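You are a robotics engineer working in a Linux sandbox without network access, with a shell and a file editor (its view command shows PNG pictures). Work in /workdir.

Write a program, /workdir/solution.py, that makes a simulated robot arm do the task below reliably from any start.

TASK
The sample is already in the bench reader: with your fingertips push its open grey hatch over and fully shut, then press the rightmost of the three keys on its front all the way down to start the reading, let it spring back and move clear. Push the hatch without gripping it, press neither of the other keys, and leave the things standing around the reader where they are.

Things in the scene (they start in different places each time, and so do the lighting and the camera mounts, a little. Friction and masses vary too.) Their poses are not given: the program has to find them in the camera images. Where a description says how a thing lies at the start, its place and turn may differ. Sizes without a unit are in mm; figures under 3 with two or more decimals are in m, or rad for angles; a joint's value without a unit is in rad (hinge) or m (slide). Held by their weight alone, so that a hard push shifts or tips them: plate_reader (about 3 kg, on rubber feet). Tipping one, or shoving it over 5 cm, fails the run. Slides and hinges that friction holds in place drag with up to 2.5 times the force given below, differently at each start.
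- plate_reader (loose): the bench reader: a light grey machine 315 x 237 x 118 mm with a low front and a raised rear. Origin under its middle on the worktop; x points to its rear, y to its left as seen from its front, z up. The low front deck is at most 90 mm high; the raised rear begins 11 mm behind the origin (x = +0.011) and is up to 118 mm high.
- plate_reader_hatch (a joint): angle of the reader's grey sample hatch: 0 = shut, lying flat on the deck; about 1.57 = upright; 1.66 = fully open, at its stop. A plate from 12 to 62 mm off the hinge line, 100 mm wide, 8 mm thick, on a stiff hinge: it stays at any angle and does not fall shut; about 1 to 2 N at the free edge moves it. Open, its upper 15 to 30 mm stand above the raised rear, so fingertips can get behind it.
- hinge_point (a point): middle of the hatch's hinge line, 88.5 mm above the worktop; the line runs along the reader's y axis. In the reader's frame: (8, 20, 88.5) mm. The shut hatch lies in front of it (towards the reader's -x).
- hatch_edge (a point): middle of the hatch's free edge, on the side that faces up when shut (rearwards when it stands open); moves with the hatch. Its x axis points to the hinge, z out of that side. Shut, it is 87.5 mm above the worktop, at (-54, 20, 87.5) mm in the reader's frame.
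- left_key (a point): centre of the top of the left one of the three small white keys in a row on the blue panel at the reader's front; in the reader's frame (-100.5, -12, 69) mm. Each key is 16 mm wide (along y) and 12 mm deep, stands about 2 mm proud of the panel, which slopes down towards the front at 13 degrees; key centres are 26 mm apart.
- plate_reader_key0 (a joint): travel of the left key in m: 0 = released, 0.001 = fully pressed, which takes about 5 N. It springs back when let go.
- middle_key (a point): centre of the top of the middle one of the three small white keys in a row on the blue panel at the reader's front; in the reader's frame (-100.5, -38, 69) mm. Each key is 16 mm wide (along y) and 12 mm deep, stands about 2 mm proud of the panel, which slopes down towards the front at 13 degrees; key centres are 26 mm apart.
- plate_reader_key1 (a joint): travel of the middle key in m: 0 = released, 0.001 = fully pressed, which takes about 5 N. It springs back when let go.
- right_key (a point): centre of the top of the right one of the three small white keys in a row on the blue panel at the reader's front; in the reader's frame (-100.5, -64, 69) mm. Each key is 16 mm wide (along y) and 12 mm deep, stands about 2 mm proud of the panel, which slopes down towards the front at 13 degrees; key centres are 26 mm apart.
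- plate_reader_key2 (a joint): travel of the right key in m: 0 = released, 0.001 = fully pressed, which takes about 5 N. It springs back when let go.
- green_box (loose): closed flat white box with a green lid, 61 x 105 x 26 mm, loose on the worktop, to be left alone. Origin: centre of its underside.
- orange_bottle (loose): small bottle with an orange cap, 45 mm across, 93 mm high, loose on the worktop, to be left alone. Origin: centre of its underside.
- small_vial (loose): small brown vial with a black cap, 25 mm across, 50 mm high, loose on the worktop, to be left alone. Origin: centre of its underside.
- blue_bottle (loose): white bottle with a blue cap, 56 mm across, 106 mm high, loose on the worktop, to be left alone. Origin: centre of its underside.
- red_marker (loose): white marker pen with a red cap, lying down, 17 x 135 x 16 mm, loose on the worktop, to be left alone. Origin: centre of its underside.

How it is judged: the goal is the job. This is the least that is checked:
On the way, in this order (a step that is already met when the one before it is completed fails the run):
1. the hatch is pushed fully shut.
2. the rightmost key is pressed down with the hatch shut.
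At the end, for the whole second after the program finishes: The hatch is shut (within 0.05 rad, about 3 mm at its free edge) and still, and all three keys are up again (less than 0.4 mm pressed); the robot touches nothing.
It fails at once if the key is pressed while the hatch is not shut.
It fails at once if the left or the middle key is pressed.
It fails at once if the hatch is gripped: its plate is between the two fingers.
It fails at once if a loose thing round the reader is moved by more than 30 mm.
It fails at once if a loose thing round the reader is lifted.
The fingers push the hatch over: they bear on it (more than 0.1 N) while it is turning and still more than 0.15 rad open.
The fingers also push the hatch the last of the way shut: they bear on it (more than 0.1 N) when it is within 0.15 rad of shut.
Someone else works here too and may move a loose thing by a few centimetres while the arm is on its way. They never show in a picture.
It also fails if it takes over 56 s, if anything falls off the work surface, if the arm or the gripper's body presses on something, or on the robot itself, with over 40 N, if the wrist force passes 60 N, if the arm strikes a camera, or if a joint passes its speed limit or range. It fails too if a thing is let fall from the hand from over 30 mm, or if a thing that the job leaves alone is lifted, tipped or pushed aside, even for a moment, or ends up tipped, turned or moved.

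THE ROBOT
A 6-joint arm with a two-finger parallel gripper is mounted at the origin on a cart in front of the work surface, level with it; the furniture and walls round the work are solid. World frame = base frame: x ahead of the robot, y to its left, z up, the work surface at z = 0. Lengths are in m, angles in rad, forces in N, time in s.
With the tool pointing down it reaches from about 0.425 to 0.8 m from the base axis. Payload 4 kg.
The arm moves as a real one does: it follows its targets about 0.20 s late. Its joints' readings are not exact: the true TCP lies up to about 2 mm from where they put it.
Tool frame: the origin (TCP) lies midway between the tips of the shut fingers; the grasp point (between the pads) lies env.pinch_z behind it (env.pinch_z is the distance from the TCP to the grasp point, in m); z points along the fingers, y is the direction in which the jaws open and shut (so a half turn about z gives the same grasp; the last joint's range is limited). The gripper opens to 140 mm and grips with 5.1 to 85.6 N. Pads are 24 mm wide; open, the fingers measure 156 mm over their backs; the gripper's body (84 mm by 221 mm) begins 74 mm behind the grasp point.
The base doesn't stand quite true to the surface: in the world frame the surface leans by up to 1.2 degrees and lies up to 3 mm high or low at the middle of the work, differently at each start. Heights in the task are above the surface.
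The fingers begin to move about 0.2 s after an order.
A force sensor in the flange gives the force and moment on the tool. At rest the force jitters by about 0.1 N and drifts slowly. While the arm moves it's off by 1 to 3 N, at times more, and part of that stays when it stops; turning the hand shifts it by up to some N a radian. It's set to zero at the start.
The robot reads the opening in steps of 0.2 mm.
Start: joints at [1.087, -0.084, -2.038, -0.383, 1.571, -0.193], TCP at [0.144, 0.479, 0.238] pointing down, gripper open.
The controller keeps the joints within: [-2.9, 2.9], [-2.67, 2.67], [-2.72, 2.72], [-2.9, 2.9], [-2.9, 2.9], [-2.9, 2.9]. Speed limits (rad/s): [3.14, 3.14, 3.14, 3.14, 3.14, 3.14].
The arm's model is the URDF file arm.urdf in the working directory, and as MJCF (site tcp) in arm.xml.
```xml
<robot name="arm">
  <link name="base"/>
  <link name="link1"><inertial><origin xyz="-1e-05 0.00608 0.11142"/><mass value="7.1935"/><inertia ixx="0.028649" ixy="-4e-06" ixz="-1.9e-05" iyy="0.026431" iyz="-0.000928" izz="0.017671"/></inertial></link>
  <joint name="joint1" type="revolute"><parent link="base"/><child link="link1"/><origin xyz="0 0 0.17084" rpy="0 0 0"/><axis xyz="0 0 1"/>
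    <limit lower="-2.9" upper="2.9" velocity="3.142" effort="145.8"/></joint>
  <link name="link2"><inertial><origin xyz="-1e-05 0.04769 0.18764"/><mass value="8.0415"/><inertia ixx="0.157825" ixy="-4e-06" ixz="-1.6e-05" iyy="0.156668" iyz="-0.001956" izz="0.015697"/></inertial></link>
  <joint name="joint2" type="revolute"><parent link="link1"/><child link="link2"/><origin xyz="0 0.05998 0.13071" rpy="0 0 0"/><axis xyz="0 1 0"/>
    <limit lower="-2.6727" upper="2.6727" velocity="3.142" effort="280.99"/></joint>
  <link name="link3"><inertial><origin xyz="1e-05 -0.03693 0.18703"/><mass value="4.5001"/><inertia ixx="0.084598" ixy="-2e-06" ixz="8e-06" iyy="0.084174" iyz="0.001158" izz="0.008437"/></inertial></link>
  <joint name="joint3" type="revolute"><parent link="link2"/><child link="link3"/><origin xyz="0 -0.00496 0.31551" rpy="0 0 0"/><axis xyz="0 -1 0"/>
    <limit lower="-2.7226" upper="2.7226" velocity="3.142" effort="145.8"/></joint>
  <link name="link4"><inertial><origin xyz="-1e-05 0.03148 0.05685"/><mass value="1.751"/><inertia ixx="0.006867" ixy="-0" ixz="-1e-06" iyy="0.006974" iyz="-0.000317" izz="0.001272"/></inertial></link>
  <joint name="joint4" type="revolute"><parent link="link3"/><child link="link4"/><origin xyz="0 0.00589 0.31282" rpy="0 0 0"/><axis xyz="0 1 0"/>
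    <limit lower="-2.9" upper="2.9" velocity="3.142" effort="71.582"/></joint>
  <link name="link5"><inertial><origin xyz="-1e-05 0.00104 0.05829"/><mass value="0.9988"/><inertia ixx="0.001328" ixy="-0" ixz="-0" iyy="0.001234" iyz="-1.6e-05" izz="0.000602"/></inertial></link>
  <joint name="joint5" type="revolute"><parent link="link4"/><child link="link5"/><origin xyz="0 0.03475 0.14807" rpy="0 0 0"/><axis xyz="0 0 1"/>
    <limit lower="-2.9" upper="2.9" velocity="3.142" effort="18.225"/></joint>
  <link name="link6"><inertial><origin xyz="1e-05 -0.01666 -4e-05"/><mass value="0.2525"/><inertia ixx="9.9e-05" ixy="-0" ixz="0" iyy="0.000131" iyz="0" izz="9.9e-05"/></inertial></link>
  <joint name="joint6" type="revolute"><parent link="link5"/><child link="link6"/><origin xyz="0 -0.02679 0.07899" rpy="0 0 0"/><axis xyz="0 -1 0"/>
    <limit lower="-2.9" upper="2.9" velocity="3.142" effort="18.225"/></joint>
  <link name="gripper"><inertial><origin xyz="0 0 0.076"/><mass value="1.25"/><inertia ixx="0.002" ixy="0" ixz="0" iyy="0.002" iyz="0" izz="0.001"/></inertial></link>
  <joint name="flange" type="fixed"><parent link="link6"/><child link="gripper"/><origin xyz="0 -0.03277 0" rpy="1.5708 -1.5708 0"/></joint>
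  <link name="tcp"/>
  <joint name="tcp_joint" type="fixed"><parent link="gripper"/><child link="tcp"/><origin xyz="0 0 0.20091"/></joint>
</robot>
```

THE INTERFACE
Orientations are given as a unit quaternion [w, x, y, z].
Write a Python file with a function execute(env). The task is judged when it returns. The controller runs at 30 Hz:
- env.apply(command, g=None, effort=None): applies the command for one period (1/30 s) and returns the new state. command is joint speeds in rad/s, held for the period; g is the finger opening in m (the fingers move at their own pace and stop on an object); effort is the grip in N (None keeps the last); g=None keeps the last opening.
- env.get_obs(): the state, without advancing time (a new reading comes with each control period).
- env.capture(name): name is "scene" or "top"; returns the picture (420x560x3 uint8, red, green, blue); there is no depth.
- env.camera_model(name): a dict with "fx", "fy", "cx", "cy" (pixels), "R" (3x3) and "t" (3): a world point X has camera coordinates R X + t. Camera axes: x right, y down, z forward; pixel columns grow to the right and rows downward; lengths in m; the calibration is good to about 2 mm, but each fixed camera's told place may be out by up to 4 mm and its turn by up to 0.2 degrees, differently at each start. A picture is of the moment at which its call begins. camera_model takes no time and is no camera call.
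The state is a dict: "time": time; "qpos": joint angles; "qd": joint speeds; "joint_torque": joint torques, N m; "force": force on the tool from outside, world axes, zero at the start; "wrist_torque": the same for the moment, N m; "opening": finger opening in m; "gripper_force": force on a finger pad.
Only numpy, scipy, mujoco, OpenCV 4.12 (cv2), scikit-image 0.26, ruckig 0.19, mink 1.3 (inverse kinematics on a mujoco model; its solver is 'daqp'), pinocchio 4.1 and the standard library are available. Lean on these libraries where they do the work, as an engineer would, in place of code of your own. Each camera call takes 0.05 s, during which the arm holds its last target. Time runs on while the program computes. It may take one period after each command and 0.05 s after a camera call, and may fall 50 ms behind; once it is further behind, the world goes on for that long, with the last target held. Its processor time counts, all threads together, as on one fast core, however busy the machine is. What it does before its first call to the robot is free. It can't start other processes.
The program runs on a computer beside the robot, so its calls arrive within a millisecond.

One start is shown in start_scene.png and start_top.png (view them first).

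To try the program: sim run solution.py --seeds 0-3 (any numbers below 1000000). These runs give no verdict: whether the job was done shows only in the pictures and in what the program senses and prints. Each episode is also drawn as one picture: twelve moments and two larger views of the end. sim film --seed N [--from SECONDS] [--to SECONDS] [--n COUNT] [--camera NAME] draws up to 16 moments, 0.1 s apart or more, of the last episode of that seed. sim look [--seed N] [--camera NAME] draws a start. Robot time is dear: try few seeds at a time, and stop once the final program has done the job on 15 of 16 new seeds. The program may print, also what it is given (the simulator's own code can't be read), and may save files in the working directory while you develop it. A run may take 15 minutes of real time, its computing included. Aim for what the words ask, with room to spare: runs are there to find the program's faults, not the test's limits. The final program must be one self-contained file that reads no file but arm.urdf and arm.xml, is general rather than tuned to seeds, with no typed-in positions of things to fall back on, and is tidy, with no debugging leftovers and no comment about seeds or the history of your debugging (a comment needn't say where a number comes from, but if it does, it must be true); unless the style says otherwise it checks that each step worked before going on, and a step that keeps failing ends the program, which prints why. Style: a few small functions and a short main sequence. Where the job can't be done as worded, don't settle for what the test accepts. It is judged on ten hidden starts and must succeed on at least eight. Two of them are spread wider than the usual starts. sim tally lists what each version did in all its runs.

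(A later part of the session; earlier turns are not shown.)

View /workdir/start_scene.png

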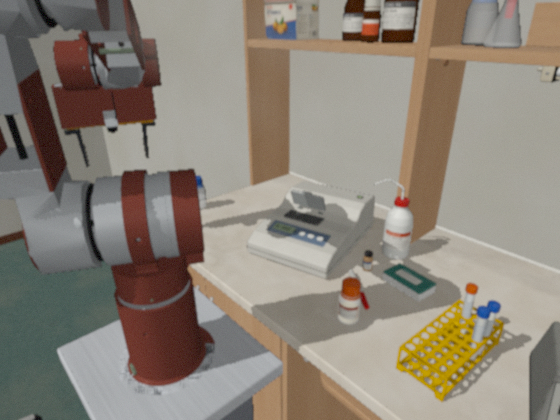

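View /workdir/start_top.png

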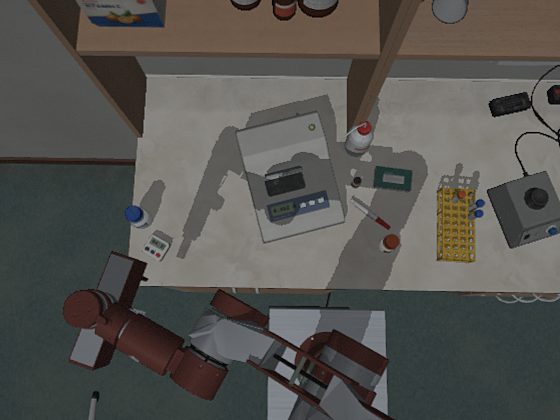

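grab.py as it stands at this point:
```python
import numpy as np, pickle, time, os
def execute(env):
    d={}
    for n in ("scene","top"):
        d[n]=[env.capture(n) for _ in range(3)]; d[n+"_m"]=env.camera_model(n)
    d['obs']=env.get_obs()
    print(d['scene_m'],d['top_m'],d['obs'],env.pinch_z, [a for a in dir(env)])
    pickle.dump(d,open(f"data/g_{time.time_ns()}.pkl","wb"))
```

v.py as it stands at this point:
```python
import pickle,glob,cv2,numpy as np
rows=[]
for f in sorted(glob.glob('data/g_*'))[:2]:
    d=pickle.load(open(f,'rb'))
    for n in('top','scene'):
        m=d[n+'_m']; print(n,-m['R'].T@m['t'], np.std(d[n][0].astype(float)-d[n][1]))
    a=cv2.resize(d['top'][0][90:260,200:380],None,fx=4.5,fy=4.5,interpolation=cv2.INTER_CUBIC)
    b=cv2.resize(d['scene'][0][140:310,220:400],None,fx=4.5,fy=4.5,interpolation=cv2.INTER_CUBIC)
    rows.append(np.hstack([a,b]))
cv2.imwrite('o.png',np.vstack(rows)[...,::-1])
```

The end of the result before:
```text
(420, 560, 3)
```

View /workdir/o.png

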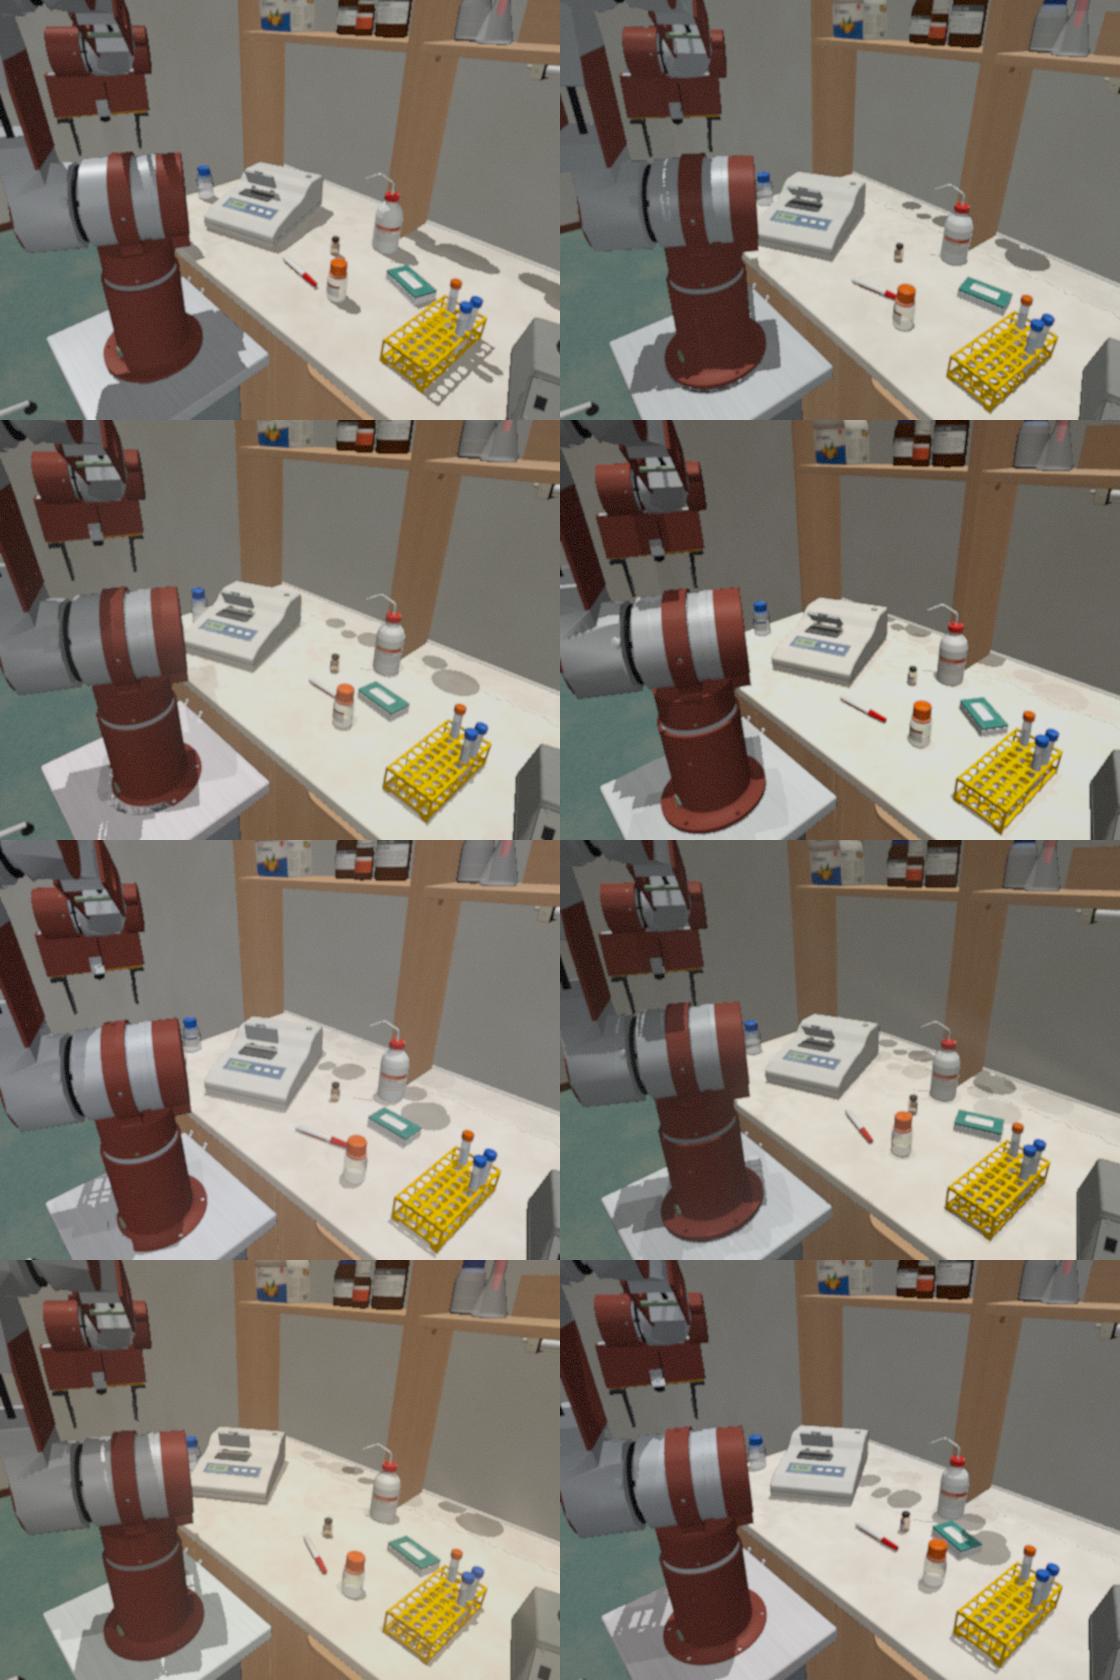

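```bash
cd /workdir; sed -i '/print/d' grab.py; sim run grab.py --seeds 2-9 | grep -c ran; cat > v.py <<'E'
import pickle,glob,cv2,numpy as np
def rect(im,m,xs,ys,z):
    X,Y=np.meshgrid(xs,ys,indexing='ij'); P=np.stack([X,Y,0*X+z],-1)@m['R'].T+m['t']
    return cv2.remap(im,(m['fx']*P[...,0]/P[...,2]+m['cx']).astype('f4'),(m['fy']*P[...,1]/P[...,2]+m['cy']).astype('f4'),cv2.INTER_CUBIC)
T=[]
for f in sorted(glob.glob('data/g_*')):
    d=pickle.load(open(f,'rb'))
    a=rect(np.mean(d['top'],0).astype('u1'),d['top_m'],np.arange(.8,.3,-.001)[:500],np.arange(.4,-.15,-.001)[:550],.069)
    for k in range(0,550,100): a[k:k+1]=255;a[:,k:k+1]=255
    T.append(a)
T+= [T[0]*0]*2
cv2.imwrite('o.png',np.vstack([np.hstack(T[i:i+3]) for i in (0,3,6,9)])[...,::-1])
E
python3 v.py
```

View /workdir/o.png

```text
8
```

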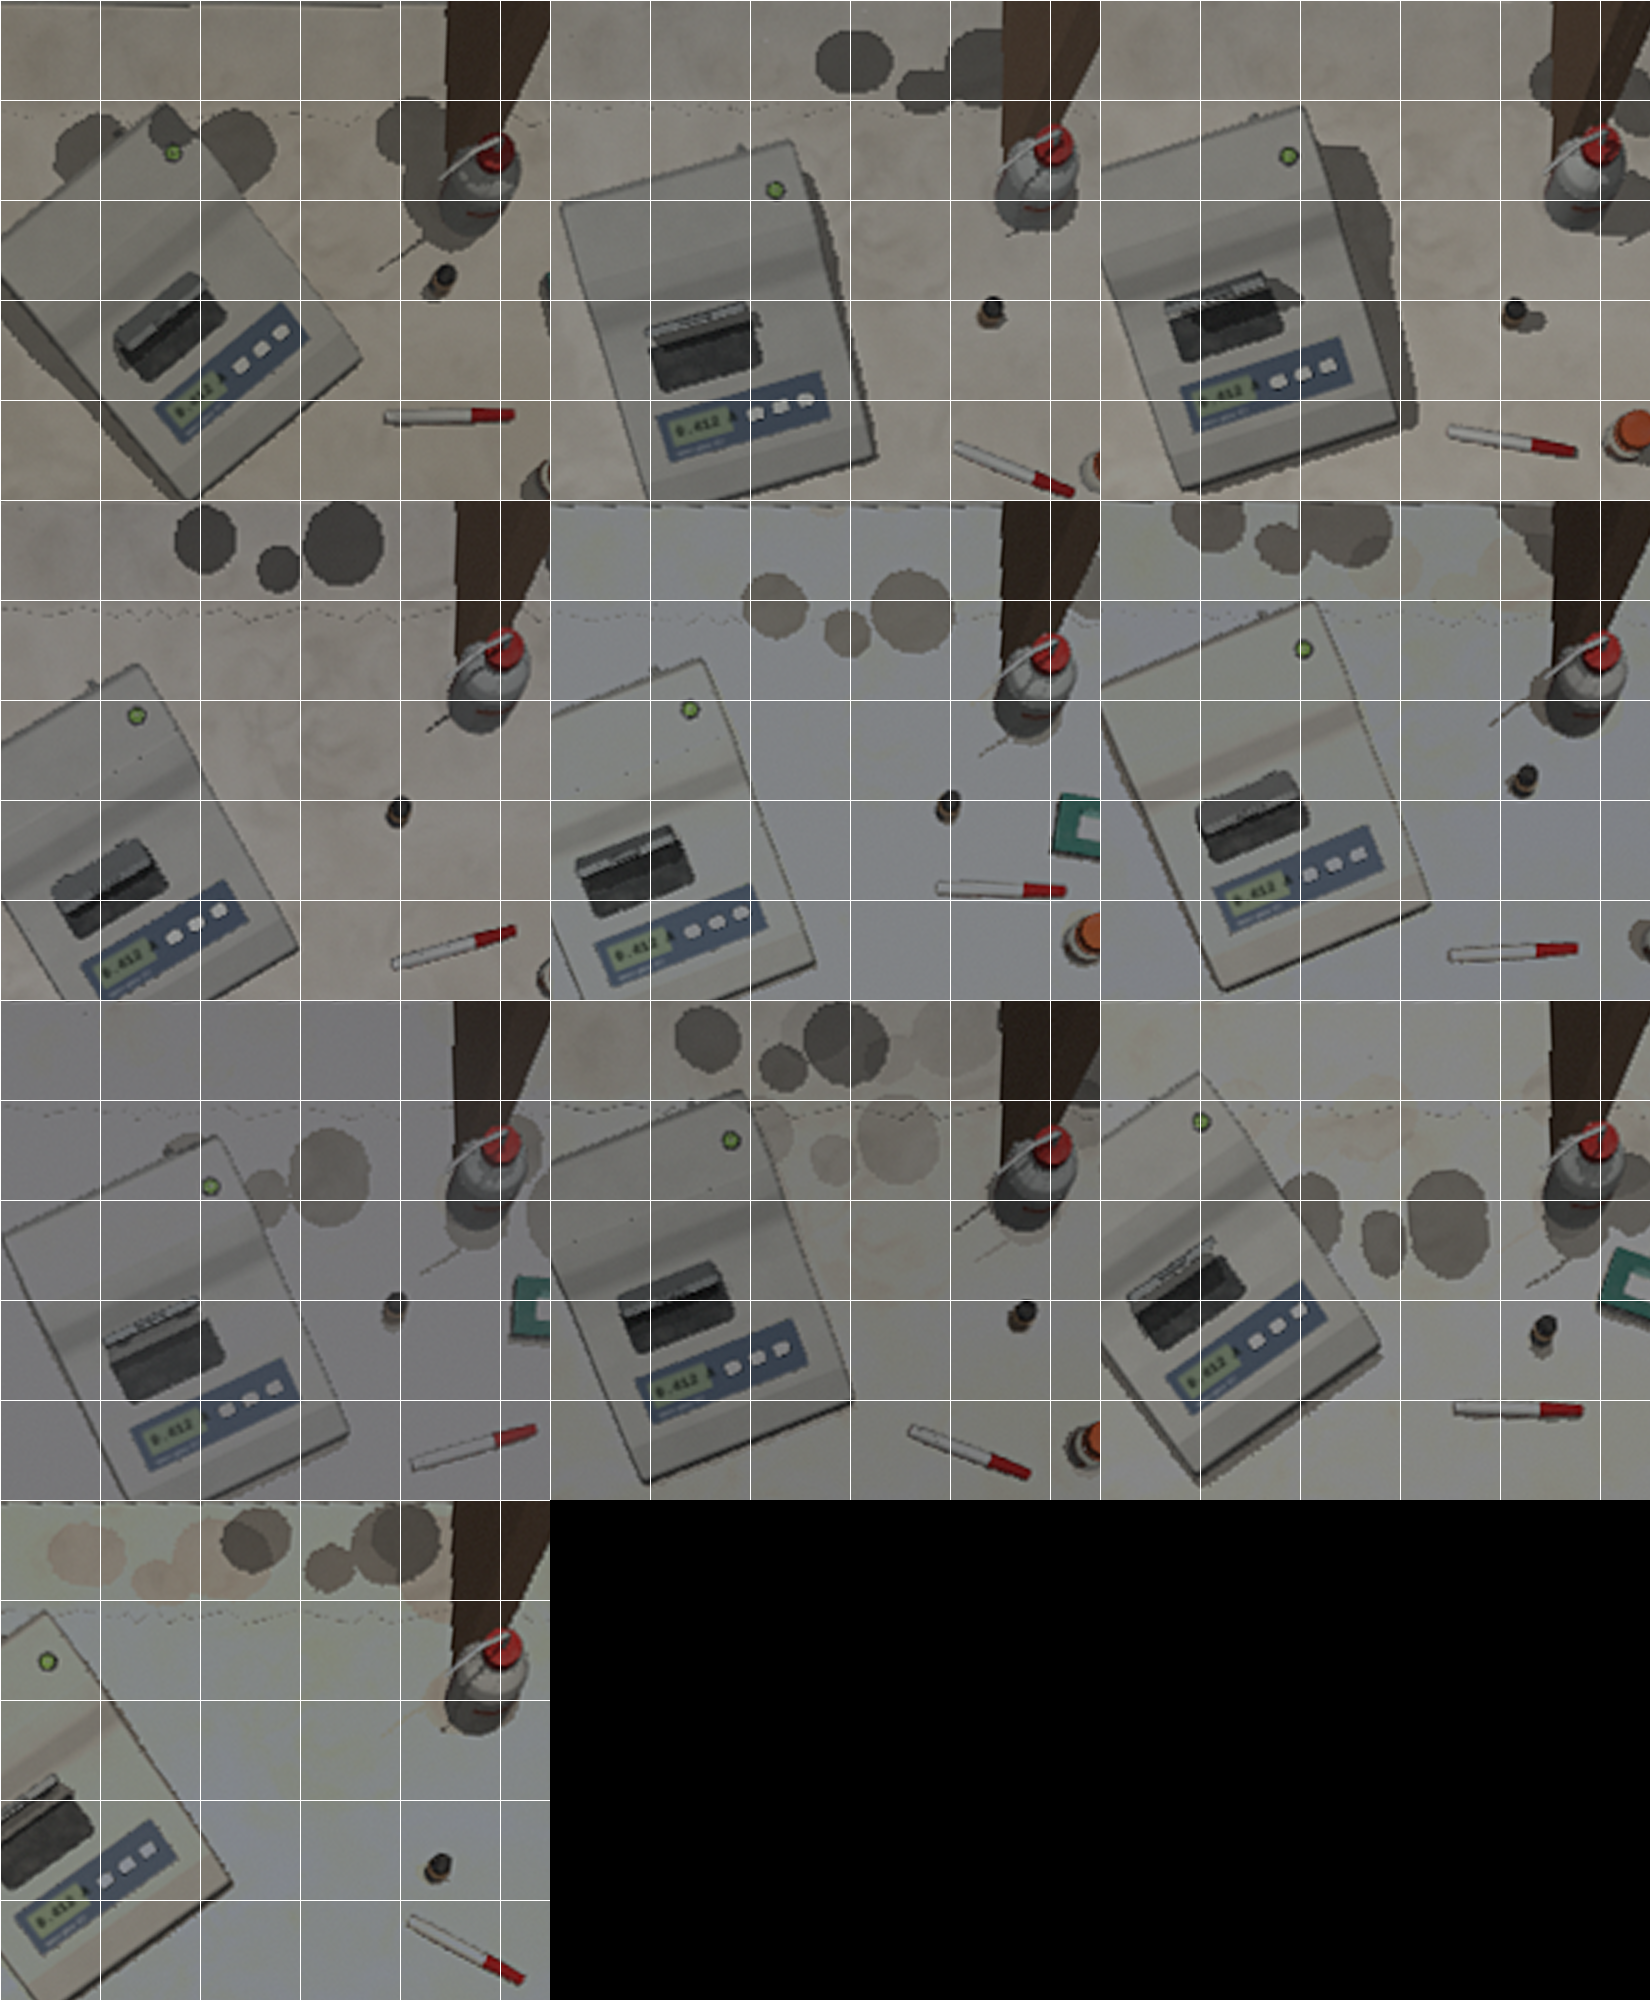

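```bash
cd /workdir; cat > v2.py <<'E'
import pickle,glob,cv2,numpy as np
from scipy.optimize import minimize
from scipy.ndimage import map_coordinates as mc, gaussian_filter as gf
S=np.tan(np.radians(13))
def proj(m,P):
    P=P@m['R'].T+m['t']; return np.stack([m['fx']*P[...,0]/P[...,2]+m['cx'],m['fy']*P[...,1]/P[...,2]+m['cy']],-1)
def world(p,L):
    c,s=np.cos(p[2]),np.sin(p[2]); return L@np.array([[c,s,0],[-s,c,0],[0,0,1]])+[p[0],p[1],0]
def samp(im,m,P):
    uv=proj(m,P).astype('f4'); return cv2.remap(im,uv[...,0],uv[...,1],cv2.INTER_CUBIC)
keys=np.array([[-.1005,y,.069] for y in(-.012,-.038,-.064)])
acc=[];accs=[];poses=[]
for f in sorted(glob.glob('data/g_*')):
    d=pickle.load(open(f,'rb')); im=np.mean(d['top'],0).astype('f4'); m=d['top_m']
    X,Y=np.meshgrid(np.arange(.25,.7,.001),np.arange(0,.45,.001),indexing='ij')
    r=samp(im,m,np.stack([X,Y,0*X+.069],-1)); b=(r[...,2]-r[...,0])/r.sum(-1)
    n,l,st,_=cv2.connectedComponentsWithStats((b>.1).astype('u1')); k=1+st[1:,4].argmax()
    pts=np.stack([X[l==k],Y[l==k]],1); (cx,cy),(w,h),a=cv2.minAreaRect((pts*1000).astype('f4'))
    a=np.radians(a if w<h else a-90); a=(a+np.pi/2)%np.pi-np.pi/2
    p=np.array([cx/1e3+.1*np.cos(a),cy/1e3+.1*np.sin(a),a]); g=gf(im[...,0],1)
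    cost=lambda v:-mc(g,proj(m,world([v[0],v[1],a],keys)).T[::-1],order=3).sum()
    p[:2]=minimize(cost,p[:2],method='Nelder-Mead',options=dict(initial_simplex=p[:2]+[[0,0],[.003,0],[0,.003]],xatol=1e-5)).x
    print(p.round(4),w,h);poses.append(p)
    x,y=np.meshgrid(np.arange(-.06,-.14,-.0002),np.arange(.11,-.11,-.0002),indexing='ij')
    L=np.stack([x,y,.067+(x+.1005)*S],-1); acc.append(samp(im,m,world(p,L)))
    accs.append(samp(np.mean(d['scene'],0).astype('f4'),d['scene_m'],world(p,L)))
A=np.mean(acc,0)*1.8; A[::50]=255;A[:,::50]=255
cv2.imwrite('o.png',np.vstack([A,np.mean(accs,0),accs[0],accs[3]])[...,::-1])
E
python3 v2.py
```

View /workdir/o.png

```text
[0.5109 0.1597 0.0997] 8.756327629089355 23.482877731323242
[0.4803 0.2339 0.2764] 45.52960968017578 165.51815795898438
[0.5111 0.2645 0.3067] 45.108978271484375 164.32443237304688
[0.4444 0.2876 0.5328] 45.475711822509766 164.94052124023438
[0.4587 0.3051 0.3687] 44.79551315307617 164.2148895263672
[0.4846 0.3359 0.9076] 39.15496063232422 86.83042907714844
[0.4902 0.2844 0.4434] 4.3357319831848145 65.35212707519531
[0.5226 0.2649 0.3702] 45.93146896362305 165.31710815429688
[0.5346 0.312  0.6179] 45.29512405395508 163.8748321533203
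[0.5005 0.2768 0.    ] 5.0 1.0
[ WARN:0@2.335] global loadsave.cpp:1063 imwrite_ Unsupported depth image for selected encoder is fallbacked to CV_8U.
```

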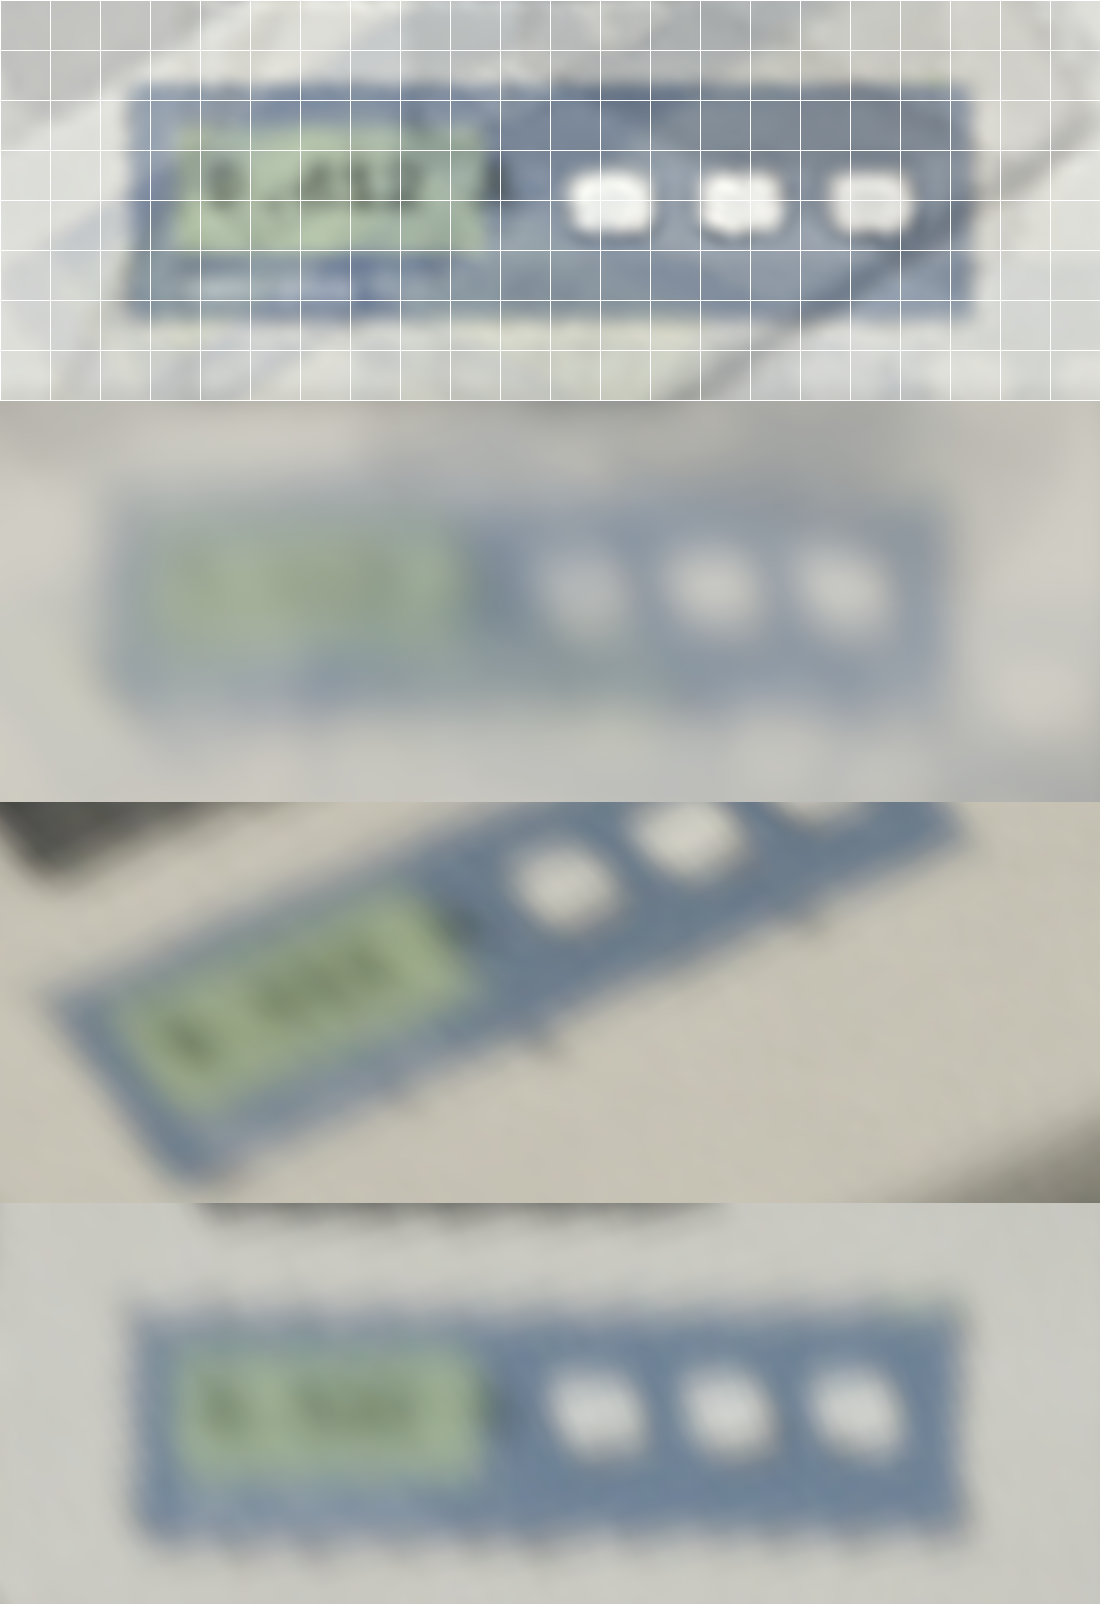

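```bash
cd /workdir; cat > per.py <<'E'
import cv2, numpy as np
from scipy.optimize import least_squares
from scipy.spatial.transform import Rotation
SLOPE = np.radians(13)
KEYS = np.array([[-0.1005, y, 0.069] for y in (-0.012, -0.038, -0.064)])
PANEL = (-0.124, -0.077, -0.0845, 0.0845)
DISPLAY = (-0.1105, -0.085, 0.0135, 0.075)
def to_world(pose, points):
    return Rotation.from_euler("z", pose[3]).apply(np.reshape(points,(-1,3))).reshape(np.shape(points)) + pose[:3]
def sample(image, cam, points):
    p = points @ cam["R"].T + cam["t"]
    u = cam["fx"] * p[..., 0] / p[..., 2] + cam["cx"]
    v = cam["fy"] * p[..., 1] / p[..., 2] + cam["cy"]
    return cv2.remap(image, u.astype("f4"), v.astype("f4"), cv2.INTER_CUBIC, borderMode=cv2.BORDER_REPLICATE)
def pattern(x, y, soft=0.002):
    def box(x0, x1, y0, y1):
        inside = np.minimum(np.minimum(x - x0, x1 - x), np.minimum(y - y0, y1 - y))
        return 0.5 + 0.5 * np.tanh(inside / soft)
    keys = sum(box(kx - .006, kx + .006, ky - .008, ky + .008) for kx, ky, _ in KEYS)
    return box(*PANEL) - 1.5 * box(*DISPLAY) - 0.8 * keys
def blueness(im):
    im = cv2.GaussianBlur(im.astype("f4"), (0, 0), 0.6)
    return (im[..., 2] - 0.5*im[..., 0]-0.5*im[...,1]) / (im.sum(-1) + 10)
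def search(image, cam):
    step=0.003
    x, y = np.meshgrid(np.arange(0.2, 0.85, step), np.arange(-0.4, 0.65, step), indexing="ij")
    plan = sample(image, cam, np.dstack([x, y, 0 * x + KEYS[0, 2]]))
    n=33
    dx, dy = np.mgrid[-n:n+1, -n:n+1] * step
    best=(-1,None)
    for yaw in np.radians(np.arange(-90, 91, 5)):
        c, s = np.cos(yaw), np.sin(yaw)
        t = pattern(c * dx + s * dy + KEYS[0, 0], c * dy - s * dx, .003).astype("f4")
        _, score, _, (j, i) = cv2.minMaxLoc(cv2.matchTemplate(plan, t, cv2.TM_CCOEFF_NORMED))
        if score>best[0]: best=(score,np.array([x[i+n,j+n]-c*KEYS[0,0], y[i+n,j+n]-s*KEYS[0,0],0,yaw]))
    return best
gx, gy = np.mgrid[-0.132:-0.069:0.0015, -0.095:0.0951:0.0015]
GRID=np.dstack([gx,gy,0.068+(gx-KEYS[0,0])*np.tan(SLOPE)])
def unit(a):
    a=a.ravel()-a.mean(); return a/np.linalg.norm(a)
T=unit(pattern(gx,gy))
def fit(image,cam,pose):
    f=lambda v: unit(sample(image,cam,to_world(np.array([v[0],v[1],0,v[2]]),GRID)))-T
    def jac(v):
        return np.array([(f(v+d)-f(v-d))/(2*d.sum()) for d in np.diag([5e-4,5e-4,5e-3])]).T
    r=least_squares(f,pose[[0,1,3]],jac,x_scale=[.003,.003,.03],max_nfev=25)
    return 1-r.cost, np.array([r.x[0],r.x[1],0,r.x[2]])
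if __name__=='__main__':
  import pickle,glob,time
  np.set_printoptions(precision=4,suppress=True)
  for f in sorted(glob.glob('data/g_*')):
    d=pickle.load(open(f,'rb')); P=[]
    for n in('top','scene'):
        t=time.time();im=blueness(d[n][0]);s,p=search(im,d[n+'_m']);t1=time.time();s2,p2=fit(im,d[n+'_m'],p)
        P.append(to_world(p2,KEYS[0]))
        print(n,round(s,2),round(s2,3),p2,round(t1-t,2),round(time.time()-t1,2),end=' | ')
    # closest approach of the rays
    C=[-d[n+'_m']['R'].T@d[n+'_m']['t'] for n in('top','scene')];D=[(p-c)/np.linalg.norm(p-c) for p,c in zip(P,C)]
    k=np.linalg.lstsq(np.c_[D[0],-D[1]],P[1]-P[0],rcond=None)[0]
    print('\n   diff',((P[1]-P[0])*1e3).round(1),'dz',round((k[0]*D[0][2])*1e3,1),'gap',((P[1]+k[1]*D[1]-P[0]-k[0]*D[0])*1e3).round(1))
E
python3 per.py
```

```text
top 0.93 0.966 [0.5046 0.2328 0.     0.6963] 0.07 0.02 | scene 0.84 0.9 [0.5094 0.2257 0.     0.6776] 0.06 0.02 | 
   diff [ 3.4 -5.8  0. ] dz -2.5 gap [ 4.8 -3.6  0.9]
top 0.94 0.972 [0.4806 0.2336 0.     0.2751] 0.06 0.01 | scene 0.84 0.92 [0.4847 0.2404 0.     0.2572] 0.06 0.01 | 
   diff [3.5 8.4 0. ] dz 5.0 gap [-1.4  1.  -0.2]
top 0.92 0.969 [0.5113 0.2643 0.     0.3097] 0.06 0.01 | scene 0.82 0.901 [0.5069 0.2658 0.     0.2879] 0.06 0.01 | 
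   diff [-5.3  3.6  0. ] dz 0.9 gap [-5.2  3.5 -0.8]
top 0.94 0.969 [0.4443 0.2877 0.     0.5362] 0.06 0.01 | scene 0.71 0.894 [0.4384 0.2841 0.     0.5403] 0.06 0.02 | 
   diff [-5.7 -3.9 -0. ] dz -3.2 gap [-2.3  1.5 -0.3]
top 0.95 0.979 [0.4589 0.3051 0.     0.3677] 0.06 0.01 | scene 0.83 0.909 [0.4622 0.3108 0.     0.3694] 0.06 0.01 | 
   diff [3.5 5.6 0. ] dz 3.8 gap [ 0. -0.  0.]
top 0.91 0.978 [0.5146 0.2401 0.     0.3949] 0.06 0.01 | scene 0.83 0.907 [0.5165 0.2388 0.     0.3726] 0.06 0.01 | 
   diff [0.8 0.7 0. ] dz 0.5 gap [ 0.2 -0.1  0. ]
top 0.96 0.978 [0.4765 0.2274 0.     0.4406] 0.06 0.01 | scene 0.86 0.921 [0.4817 0.236  0.     0.4307] 0.06 0.02 | 
   diff [4.7 9.5 0. ] dz 6.6 gap [-1.2  0.8 -0.2]
top 0.94 0.973 [0.5225 0.2651 0.     0.3726] 0.06 0.01 | scene 0.81 0.91 [0.522  0.2642 0.     0.3481] 0.06 0.01 | 
   diff [-1.6  1.3  0. ] dz 0.4 gap [-1.7  1.2 -0.3]
top 0.96 0.968 [0.5346 0.312  0.     0.6198] 0.06 0.02 | scene 0.83 0.887 [0.5295 0.3148 0.     0.6126] 0.05 0.01 | 
   diff [-5.6  3.3  0. ] dz 0.7 gap [-5.2  3.7 -0.9]
top 0.92 0.976 [0.495  0.3633 0.     0.625 ] 0.06 0.01 | scene 0.78 0.901 [0.4985 0.3644 0.     0.6212] 0.05 0.01 | 
   diff [3.2 1.4 0. ] dz 1.4 gap [ 1.6 -1.1  0.2]
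```

```bash
cd /workdir; cat > v3.py <<'E'
import pickle,glob,cv2,numpy as np
d=pickle.load(open(sorted(glob.glob('data/g_*'))[0],'rb'))
def proj(m,P):
    P=P@m['R'].T+m['t']; return np.stack([m['fx']*P[...,0]/P[...,2]+m['cx'],m['fy']*P[...,1]/P[...,2]+m['cy']],-1)
o=[]
for n in('top','scene'):
    im=cv2.resize(d[n][0],None,fx=2,fy=2)
    for x,z,c in[(.62,0,(255,0,0)),(.62,.5,(0,255,0)),(.62,.55,(0,0,255))]:
        for y in np.arange(-.1,.61,.1):
            cv2.circle(im,tuple((2*proj(d[n+'_m'],np.array([x,y,z]))).astype(int).tolist()),3,c,-1)
    o.append(im)
cv2.imwrite('o.png',np.vstack(o)[...,::-1])
E
python3 v3.py
```

View /workdir/o.png

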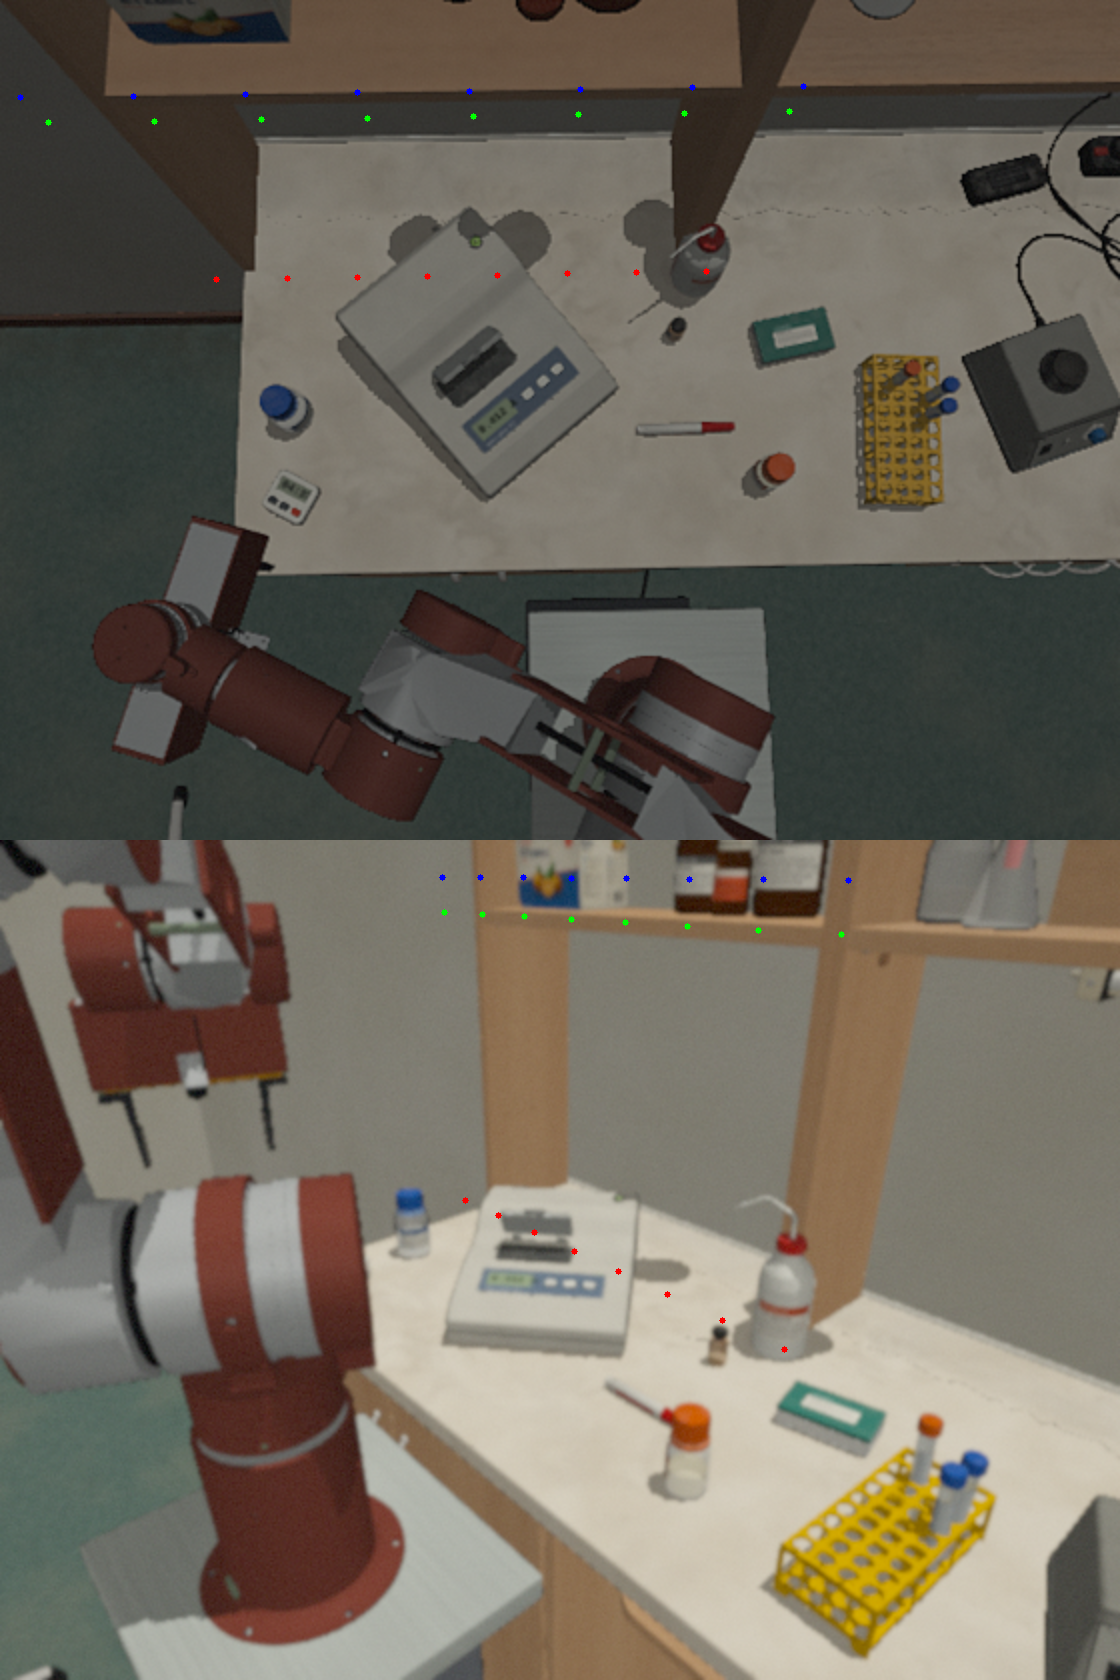

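```bash
cd /workdir; cat > solution.py <<'E'
"""Push the bench reader's hatch shut with closed fingertips, then press its right key."""
import cv2
import mink
import mujoco
import numpy as np
from ruckig import InputParameter, Ruckig, Trajectory
from scipy.optimize import least_squares
from scipy.spatial.transform import Rotation

DT = 1 / 30
CAMERAS = ("top", "scene")

# The reader, in its own frame. A pose is (x, y, z, yaw) in the world.
SLOPE = np.radians(13)
KEYS = np.array([[-0.1005, y, 0.069] for y in (-0.012, -0.038, -0.064)])
PANEL = (-0.124, -0.077, -0.0845, 0.0845)   # x range, y range
DISPLAY = (-0.1105, -0.085, 0.0135, 0.075)
HINGE = np.array([0.008, 0.020, 0.0885])

# The shut fingertips, with the jaws along the reader's x axis.
TIP_HALF_DEPTH = 0.008
TIP_HALF_WIDTH = 0.012

PUSH_RADIUS = 0.050     # from the hinge to the fingertips' leading edge
HOVER = np.array([0.040, HINGE[1], 0.175])
MIN_MATCH = 0.75


class StepFailed(Exception):
    pass


# ---------------------------------------------------------------- seeing

def to_world(pose, points):
    return points @ Rotation.from_euler("z", pose[3]).as_matrix().T + pose[:3]


def blueness(picture):
    """How blue each pixel is, whatever its brightness."""
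    red, green, blue = cv2.split(cv2.GaussianBlur(picture.astype("f4"), (0, 0), 0.6))
    return (blue - (red + green) / 2) / (red + green + blue + 10)


def sample(view, points):
    """The image's values at a grid of world points."""
    image, cam = view
    p = points @ cam["R"].T + cam["t"]
    u = cam["fx"] * p[..., 0] / p[..., 2] + cam["cx"]
    v = cam["fy"] * p[..., 1] / p[..., 2] + cam["cy"]
    return cv2.remap(image, u.astype("f4"), v.astype("f4"), cv2.INTER_CUBIC,
                     borderMode=cv2.BORDER_REPLICATE)


def panel_pattern(x, y):
    """Expected blueness of the reader's front: the panel, less its display and keys."""
    def box(x0, x1, y0, y1):
        depth = np.minimum(np.minimum(x - x0, x1 - x), np.minimum(y - y0, y1 - y))
        return 0.5 + 0.5 * np.tanh(depth / 0.0025)
    keys = sum(box(kx - 0.006, kx + 0.006, ky - 0.008, ky + 0.008) for kx, ky, _ in KEYS)
    return box(*PANEL) - 1.5 * box(*DISPLAY) - 0.8 * keys


def search_panel(view):
    """Rough pose of the reader, by template matching on a plan view at key height."""
    step, half = 0.003, 33
    x, y = np.mgrid[0.15:0.85:step, -0.5:0.7:step]
    plan = sample(view, np.dstack([x, y, np.full_like(x, KEYS[0, 2])]))
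    dx, dy = np.mgrid[-half:half + 1, -half:half + 1] * step
    found = []
    for yaw in np.radians(np.arange(-90, 121, 5)):
        c, s = np.cos(yaw), np.sin(yaw)
        template = panel_pattern(c * dx + s * dy + KEYS[0, 0], c * dy - s * dx).astype("f4")
        _, score, _, (j, i) = cv2.minMaxLoc(cv2.matchTemplate(plan, template, cv2.TM_CCOEFF_NORMED))
        at = i + half, j + half
        found.append((score, x[at] - c * KEYS[0, 0], y[at] - s * KEYS[0, 0], 0.0, yaw))
    return np.array(max(found)[1:])


def fit_panel(view, guess):
    """Refine x, y and yaw in one view. Returns the pose and the correlation with the pattern."""
    x, y = np.mgrid[-0.132:-0.069:0.0015, -0.095:0.096:0.0015]
    grid = np.dstack([x, y, KEYS[0, 2] - 0.001 + (x - KEYS[0, 0]) * np.tan(SLOPE)])

    def unit(a):
        a = a.ravel() - a.mean()
        return a / (np.linalg.norm(a) + 1e-9)

    def misfit(v):
        return unit(sample(view, to_world(np.insert(v, 2, guess[2]), grid))) - expected

    def jacobian(v):
        return np.array([(misfit(v + d) - misfit(v - d)) / (2 * d.sum())
                         for d in np.diag([5e-4, 5e-4, 5e-3])]).T

    expected = unit(panel_pattern(x, y))
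    fit = least_squares(misfit, np.delete(guess, 2), jacobian, x_scale=[1, 1, 10], max_nfev=25)
    return np.insert(fit.x, 2, guess[2]), 1 - fit.cost


def look(env, name):
    return blueness(env.capture(name)), env.camera_model(name)


def locate_reader(env):
    """The reader's pose from both cameras, and the pose that the scene camera alone gives."""
    top, scene = (look(env, name) for name in CAMERAS)
    pose, top_match = fit_panel(top, search_panel(top))
    scene_pose, scene_match = fit_panel(scene, pose)
    print("match", top_match, scene_match, pose, scene_pose)
    if min(top_match, scene_match) < MIN_MATCH:
        raise StepFailed("the reader's panel is not clearly seen")
    # The left key lies near both lines of sight, and near its height above a true surface.
    rows, values = [[0, 0, 0.7]], [0.7 * KEYS[0, 2]]
    for (_, cam), seen in ((top, pose), (scene, scene_pose)):
        point = to_world(seen, KEYS[0])
        ray = point + cam["R"].T @ cam["t"]
        across = np.eye(3) - np.outer(ray, ray) / (ray @ ray)
        rows.extend(across)
        values.extend(across @ point)
    pose[:3] += np.linalg.lstsq(rows, values, rcond=None)[0] - to_world(pose, KEYS[0])
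    return pose, scene_pose


def reader_moved(env, scene_pose):
    now, match = fit_panel(look(env, "scene"), scene_pose)
    shift = np.linalg.norm(to_world(now, KEYS) - to_world(scene_pose, KEYS), axis=1).max()
    print("recheck", match, shift)
    return match < MIN_MATCH or shift > 0.003


# ---------------------------------------------------------------- moving

class Arm:
    """Keeps the joint target and streams it to the robot."""

    def __init__(self, env):
        self.env = env
        self.kin = mink.Configuration(mujoco.MjModel.from_xml_path("arm.xml"))
        self.task = mink.FrameTask("tcp", "site", position_cost=1.0, orientation_cost=0.3)
        self.obs = env.get_obs()
        self.target = np.array(self.obs["qpos"])
        self.home = self.target.copy()

    def tcp(self, q):
        self.kin.update(q)
        frame = self.kin.get_transform_frame_to_world("tcp", "site")
        return frame.translation(), frame.rotation().as_matrix()

    def solve(self, position, rotation):
        self.kin.update(self.target)
        self.task.set_target(mink.SE3.from_rotation_and_translation(
            mink.SO3.from_matrix(rotation), position))
        for _ in range(60):
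            if np.linalg.norm(self.task.compute_error(self.kin)) < 1e-5:
                return self.kin.q
            step = mink.solve_ik(self.kin, [self.task], 1.0, "daqp", damping=1e-6)
            self.kin.integrate_inplace(step, min(1.0, 0.3 / np.abs(step).max()))
        raise StepFailed(f"the arm cannot reach {np.round(position, 3)}")

    def step(self, q):
        self.obs = self.env.apply((q - self.target) / DT, g=0.0, effort=40)
        self.target = q

    def hold(self, seconds):
        """Stand still; returns the mean TCP position and force over the last few periods."""
        readings = []
        for _ in range(round(seconds / DT)):
            self.step(self.target)
            readings.append((self.tcp(self.obs["qpos"])[0], self.obs["force"]))
        return np.mean(readings[-5:], axis=0)

    def move_joints(self, goal):
        for q in profile(self.target, goal, 1.0, 2.0):
            self.step(q)

    def follow(self, points, rotation, speed, max_force=20):
        """Move the TCP through the points; stops on an unexpected force."""
        points = np.vstack([self.tcp(self.target)[0], points])
        along = np.r_[0, np.cumsum(np.linalg.norm(np.diff(points, axis=0), axis=1))]
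        rest = self.obs["force"]
        for (s,) in profile([0.0], [along[-1]], speed, 0.3):
            self.step(self.solve(np.array([np.interp(s, along, c) for c in points.T]), rotation))
            if np.linalg.norm(self.obs["force"] - rest) > max_force:
                raise StepFailed("the fingers met something unexpected")

    def press(self, force, rest, reach):
        """Advance along the fingers until they bear with the given force; returns the TCP there."""
        position, rotation = self.tcp(self.target)
        axis, depth, steady = rotation[:, 2], 0.0, 0
        for _ in range(round(8 / DT)):
            short = force - (rest - self.obs["force"]) @ axis
            depth += np.clip(0.0003 * short, -0.004, 0.004) * DT
            self.step(self.solve(position + depth * axis, rotation))
            steady = steady + 1 if abs(short) < 1.5 else 0
            if steady >= 10:
                return self.hold(0.2)[0]
            if depth > reach:
                break
        raise StepFailed("the fingers found nothing firm to press on")


def profile(start, goal, speed, acceleration):
    """A jerk-limited move from rest to rest, sampled once a period."""
    n = len(start)
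    move, path = InputParameter(n), Trajectory(n)
    move.current_position, move.target_position = list(start), list(goal)
    move.max_velocity, move.max_acceleration = [speed] * n, [acceleration] * n
    move.max_jerk = [8 * acceleration] * n
    Ruckig(n).calculate(move, path)
    return [np.array(path.at_time(min(t, path.duration))[0])
            for t in np.arange(DT, path.duration + DT, DT)]


# ---------------------------------------------------------------- the job

def hand_rotation(pose, tilt):
    """Fingers down and leaning towards the panel's normal, jaws along the reader's x axis."""
    down = np.array([[0.0, 1, 0], [1, 0, 0], [0, 0, -1]])
    return Rotation.from_euler("ZY", [pose[3], -tilt]).as_matrix() @ down


def execute(env):
    arm = Arm(env)
    pose, scene_pose = locate_reader(env)
    tilt = np.radians(9)
    R = hand_rotation(pose, tilt)
    print(pose, arm.tcp(arm.target))
    arm.move_joints(arm.solve(to_world(pose, HOVER), R))
    print(arm.target)
    _, rest = arm.hold(0.6)
    if reader_moved(env, scene_pose):
        return
    lead = TIP_HALF_DEPTH * np.array([np.cos(tilt), 0, np.sin(tilt)])
    arc = [HINGE + lead + PUSH_RADIUS * np.array([-np.cos(a), 0, np.sin(a)]) for a in np.linspace(1.05, 0.25, 15)]
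    behind = np.array([HOVER[0], HOVER[1], arc[0][2]])
    arm.follow(to_world(pose, behind), R, 0.06)
    arm.follow(to_world(pose, np.array(arc)), R, 0.035)
    arm.hold(0.4)
    p = arm.press(12, rest, 0.025)
    print("hatch", Rotation.from_euler("z", -pose[3]).apply(p - pose[:3]))
    up = -R[:, 2]
    key = KEYS[2] + [-0.003, -0.007, 0]
    arm.follow(p + 0.02 * up, R, 0.06)
    arm.hold(0.3)
    reader_moved(env, scene_pose)
    arm.follow([to_world(pose, key) + 0.04 * up, to_world(pose, key) + 0.01 * up], R, 0.08)
    print(arm.target)
    _, rest = arm.hold(0.6)
    reader_moved(env, scene_pose)
    p = arm.press(10, rest, 0.02)
    print("key", Rotation.from_euler("z", -pose[3]).apply(p - pose[:3]))
    arm.follow(p + [0, 0, 0.12], R, 0.1)
    arm.hold(0.5)
    reader_moved(env, scene_pose)
E
cat > wrap_tail.py <<'E'

_run = execute
def execute(env):
    import pickle, time, traceback
    log = dict(obs=[], pics=[])
    class W:
        pinch_z = env.pinch_z
        def apply(s, c, **k):
            o = env.apply(c, **k); log['obs'].append((np.array(c), o)); return o
        def get_obs(s): return env.get_obs()
        def camera_model(s, n): return env.camera_model(n)
        def capture(s, n):
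            t = env.get_obs(); p = env.capture(n); log['pics'].append((n, t, p, env.camera_model(n))); return p
    try: _run(W())
    except Exception: print(traceback.format_exc())
    for n in ('top','scene'): log['pics'].append((n, env.get_obs(), env.capture(n), env.camera_model(n)))
    pickle.dump(log, open(f"data/r_{time.time_ns()}.pkl", "wb"))
E
cat > dev.sh <<'E'
cat solution.py wrap_tail.py > dev.py; sim run dev.py --seeds $1
E
cat > plot.py <<'E'
import pickle,glob,sys,numpy as np,mujoco
np.set_printoptions(precision=2,suppress=True,linewidth=200)
m=mujoco.MjModel.from_xml_path('arm.xml');d=mujoco.MjData(m)
def fk(q):
    d.qpos[:]=q;mujoco.mj_kinematics(m,d);return d.site_xpos[0].copy(),d.site_xmat[0].reshape(3,3).copy()
def load(k):
    L=pickle.load(open(sorted(glob.glob('data/r_*'))[k],'rb'));O=[o for c,o in L['obs']]
    q0=L['pics'][0][1]['qpos'];Q=q0+np.cumsum([c for c,o in L['obs']],0)/30
    return L,np.array([o['time'] for o in O]),np.array([fk(q)[0] for q in Q])*1e3,np.array([fk(o['qpos'])[0] for o in O])*1e3,np.array([o['force'] for o in O]),O
if __name__=='__main__':
    L,t,C,P,F,O=load(int(sys.argv[1]))
    for i in range(0,len(t),int(sys.argv[4])):
        if float(sys.argv[2])<t[i]<float(sys.argv[3]): print(round(t[i],2),C[i],P[i]-C[i],F[i],O[i]['wrist_torque'],round(O[i]['opening'],4))
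E
python3 - <<'E'
import solution as S,numpy as np
class E:
    def get_obs(s): return dict(qpos=[1.087, -0.084, -2.038, -0.383, 1.571, -0.193])
a=S.Arm(E());print(a.tcp(a.target))
for pose in ([.505,.233,0,.696],[.48,.234,0,.275],[.444,.288,0,.536],[.46,.2,0,.3]):
  pose=np.array(pose)
  for t in (0,5,9,13):
    try: print(t,np.linalg.norm(S.to_world(pose,S.KEYS[2])[:2]).round(3),a.solve(S.to_world(pose,S.KEYS[2]),S.hand_rotation(pose,np.radians(t))).round(2))
    except Exception as e: print(e)
E
```

```text
(array([0.14350107, 0.47887624, 0.23846987]), array([[ 2.86718726e-01,  9.58014767e-01, -2.78554925e-04],
       [ 9.58014794e-01, -2.86718759e-01, -8.45083657e-05],
       [-1.60827185e-04, -2.42629608e-04, -9.99999958e-01]]))
0 0.484 [ 0.05  0.3  -2.33 -1.06  1.57 -2.22]
5 0.484 [ 0.02  0.33 -2.4  -1.23  1.63 -2.24]
9 0.484 [-0.01  0.37 -2.45 -1.37  1.67 -2.27]
13 0.484 [-0.03  0.42 -2.5  -1.52  1.72 -2.29]
0 0.426 [ 0.12  0.17 -2.53 -1.13  1.57 -1.72]
5 0.426 [ 0.11  0.24 -2.61 -1.36  1.58 -1.73]
9 0.426 [ 0.1   0.33 -2.66 -1.57  1.6  -1.74]
13 0.426 [ 0.1   0.45 -2.7  -1.81  1.61 -1.75]
0 0.43 [ 0.21  0.18 -2.51 -1.13  1.57 -1.9 ]
5 0.43 [ 0.19  0.24 -2.59 -1.34  1.6  -1.91]
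9 0.43 [ 0.18  0.32 -2.65 -1.54  1.63 -1.93]
13 0.43 [ 0.16  0.43 -2.69 -1.77  1.65 -1.94]
0 0.398 [ 0.04  0.1  -2.62 -1.15  1.57 -1.84]
5 0.398 [ 0.02  0.18 -2.7  -1.4   1.59 -1.85]
the arm cannot reach [0.383 0.109 0.069]
the arm cannot reach [0.383 0.109 0.069]
```

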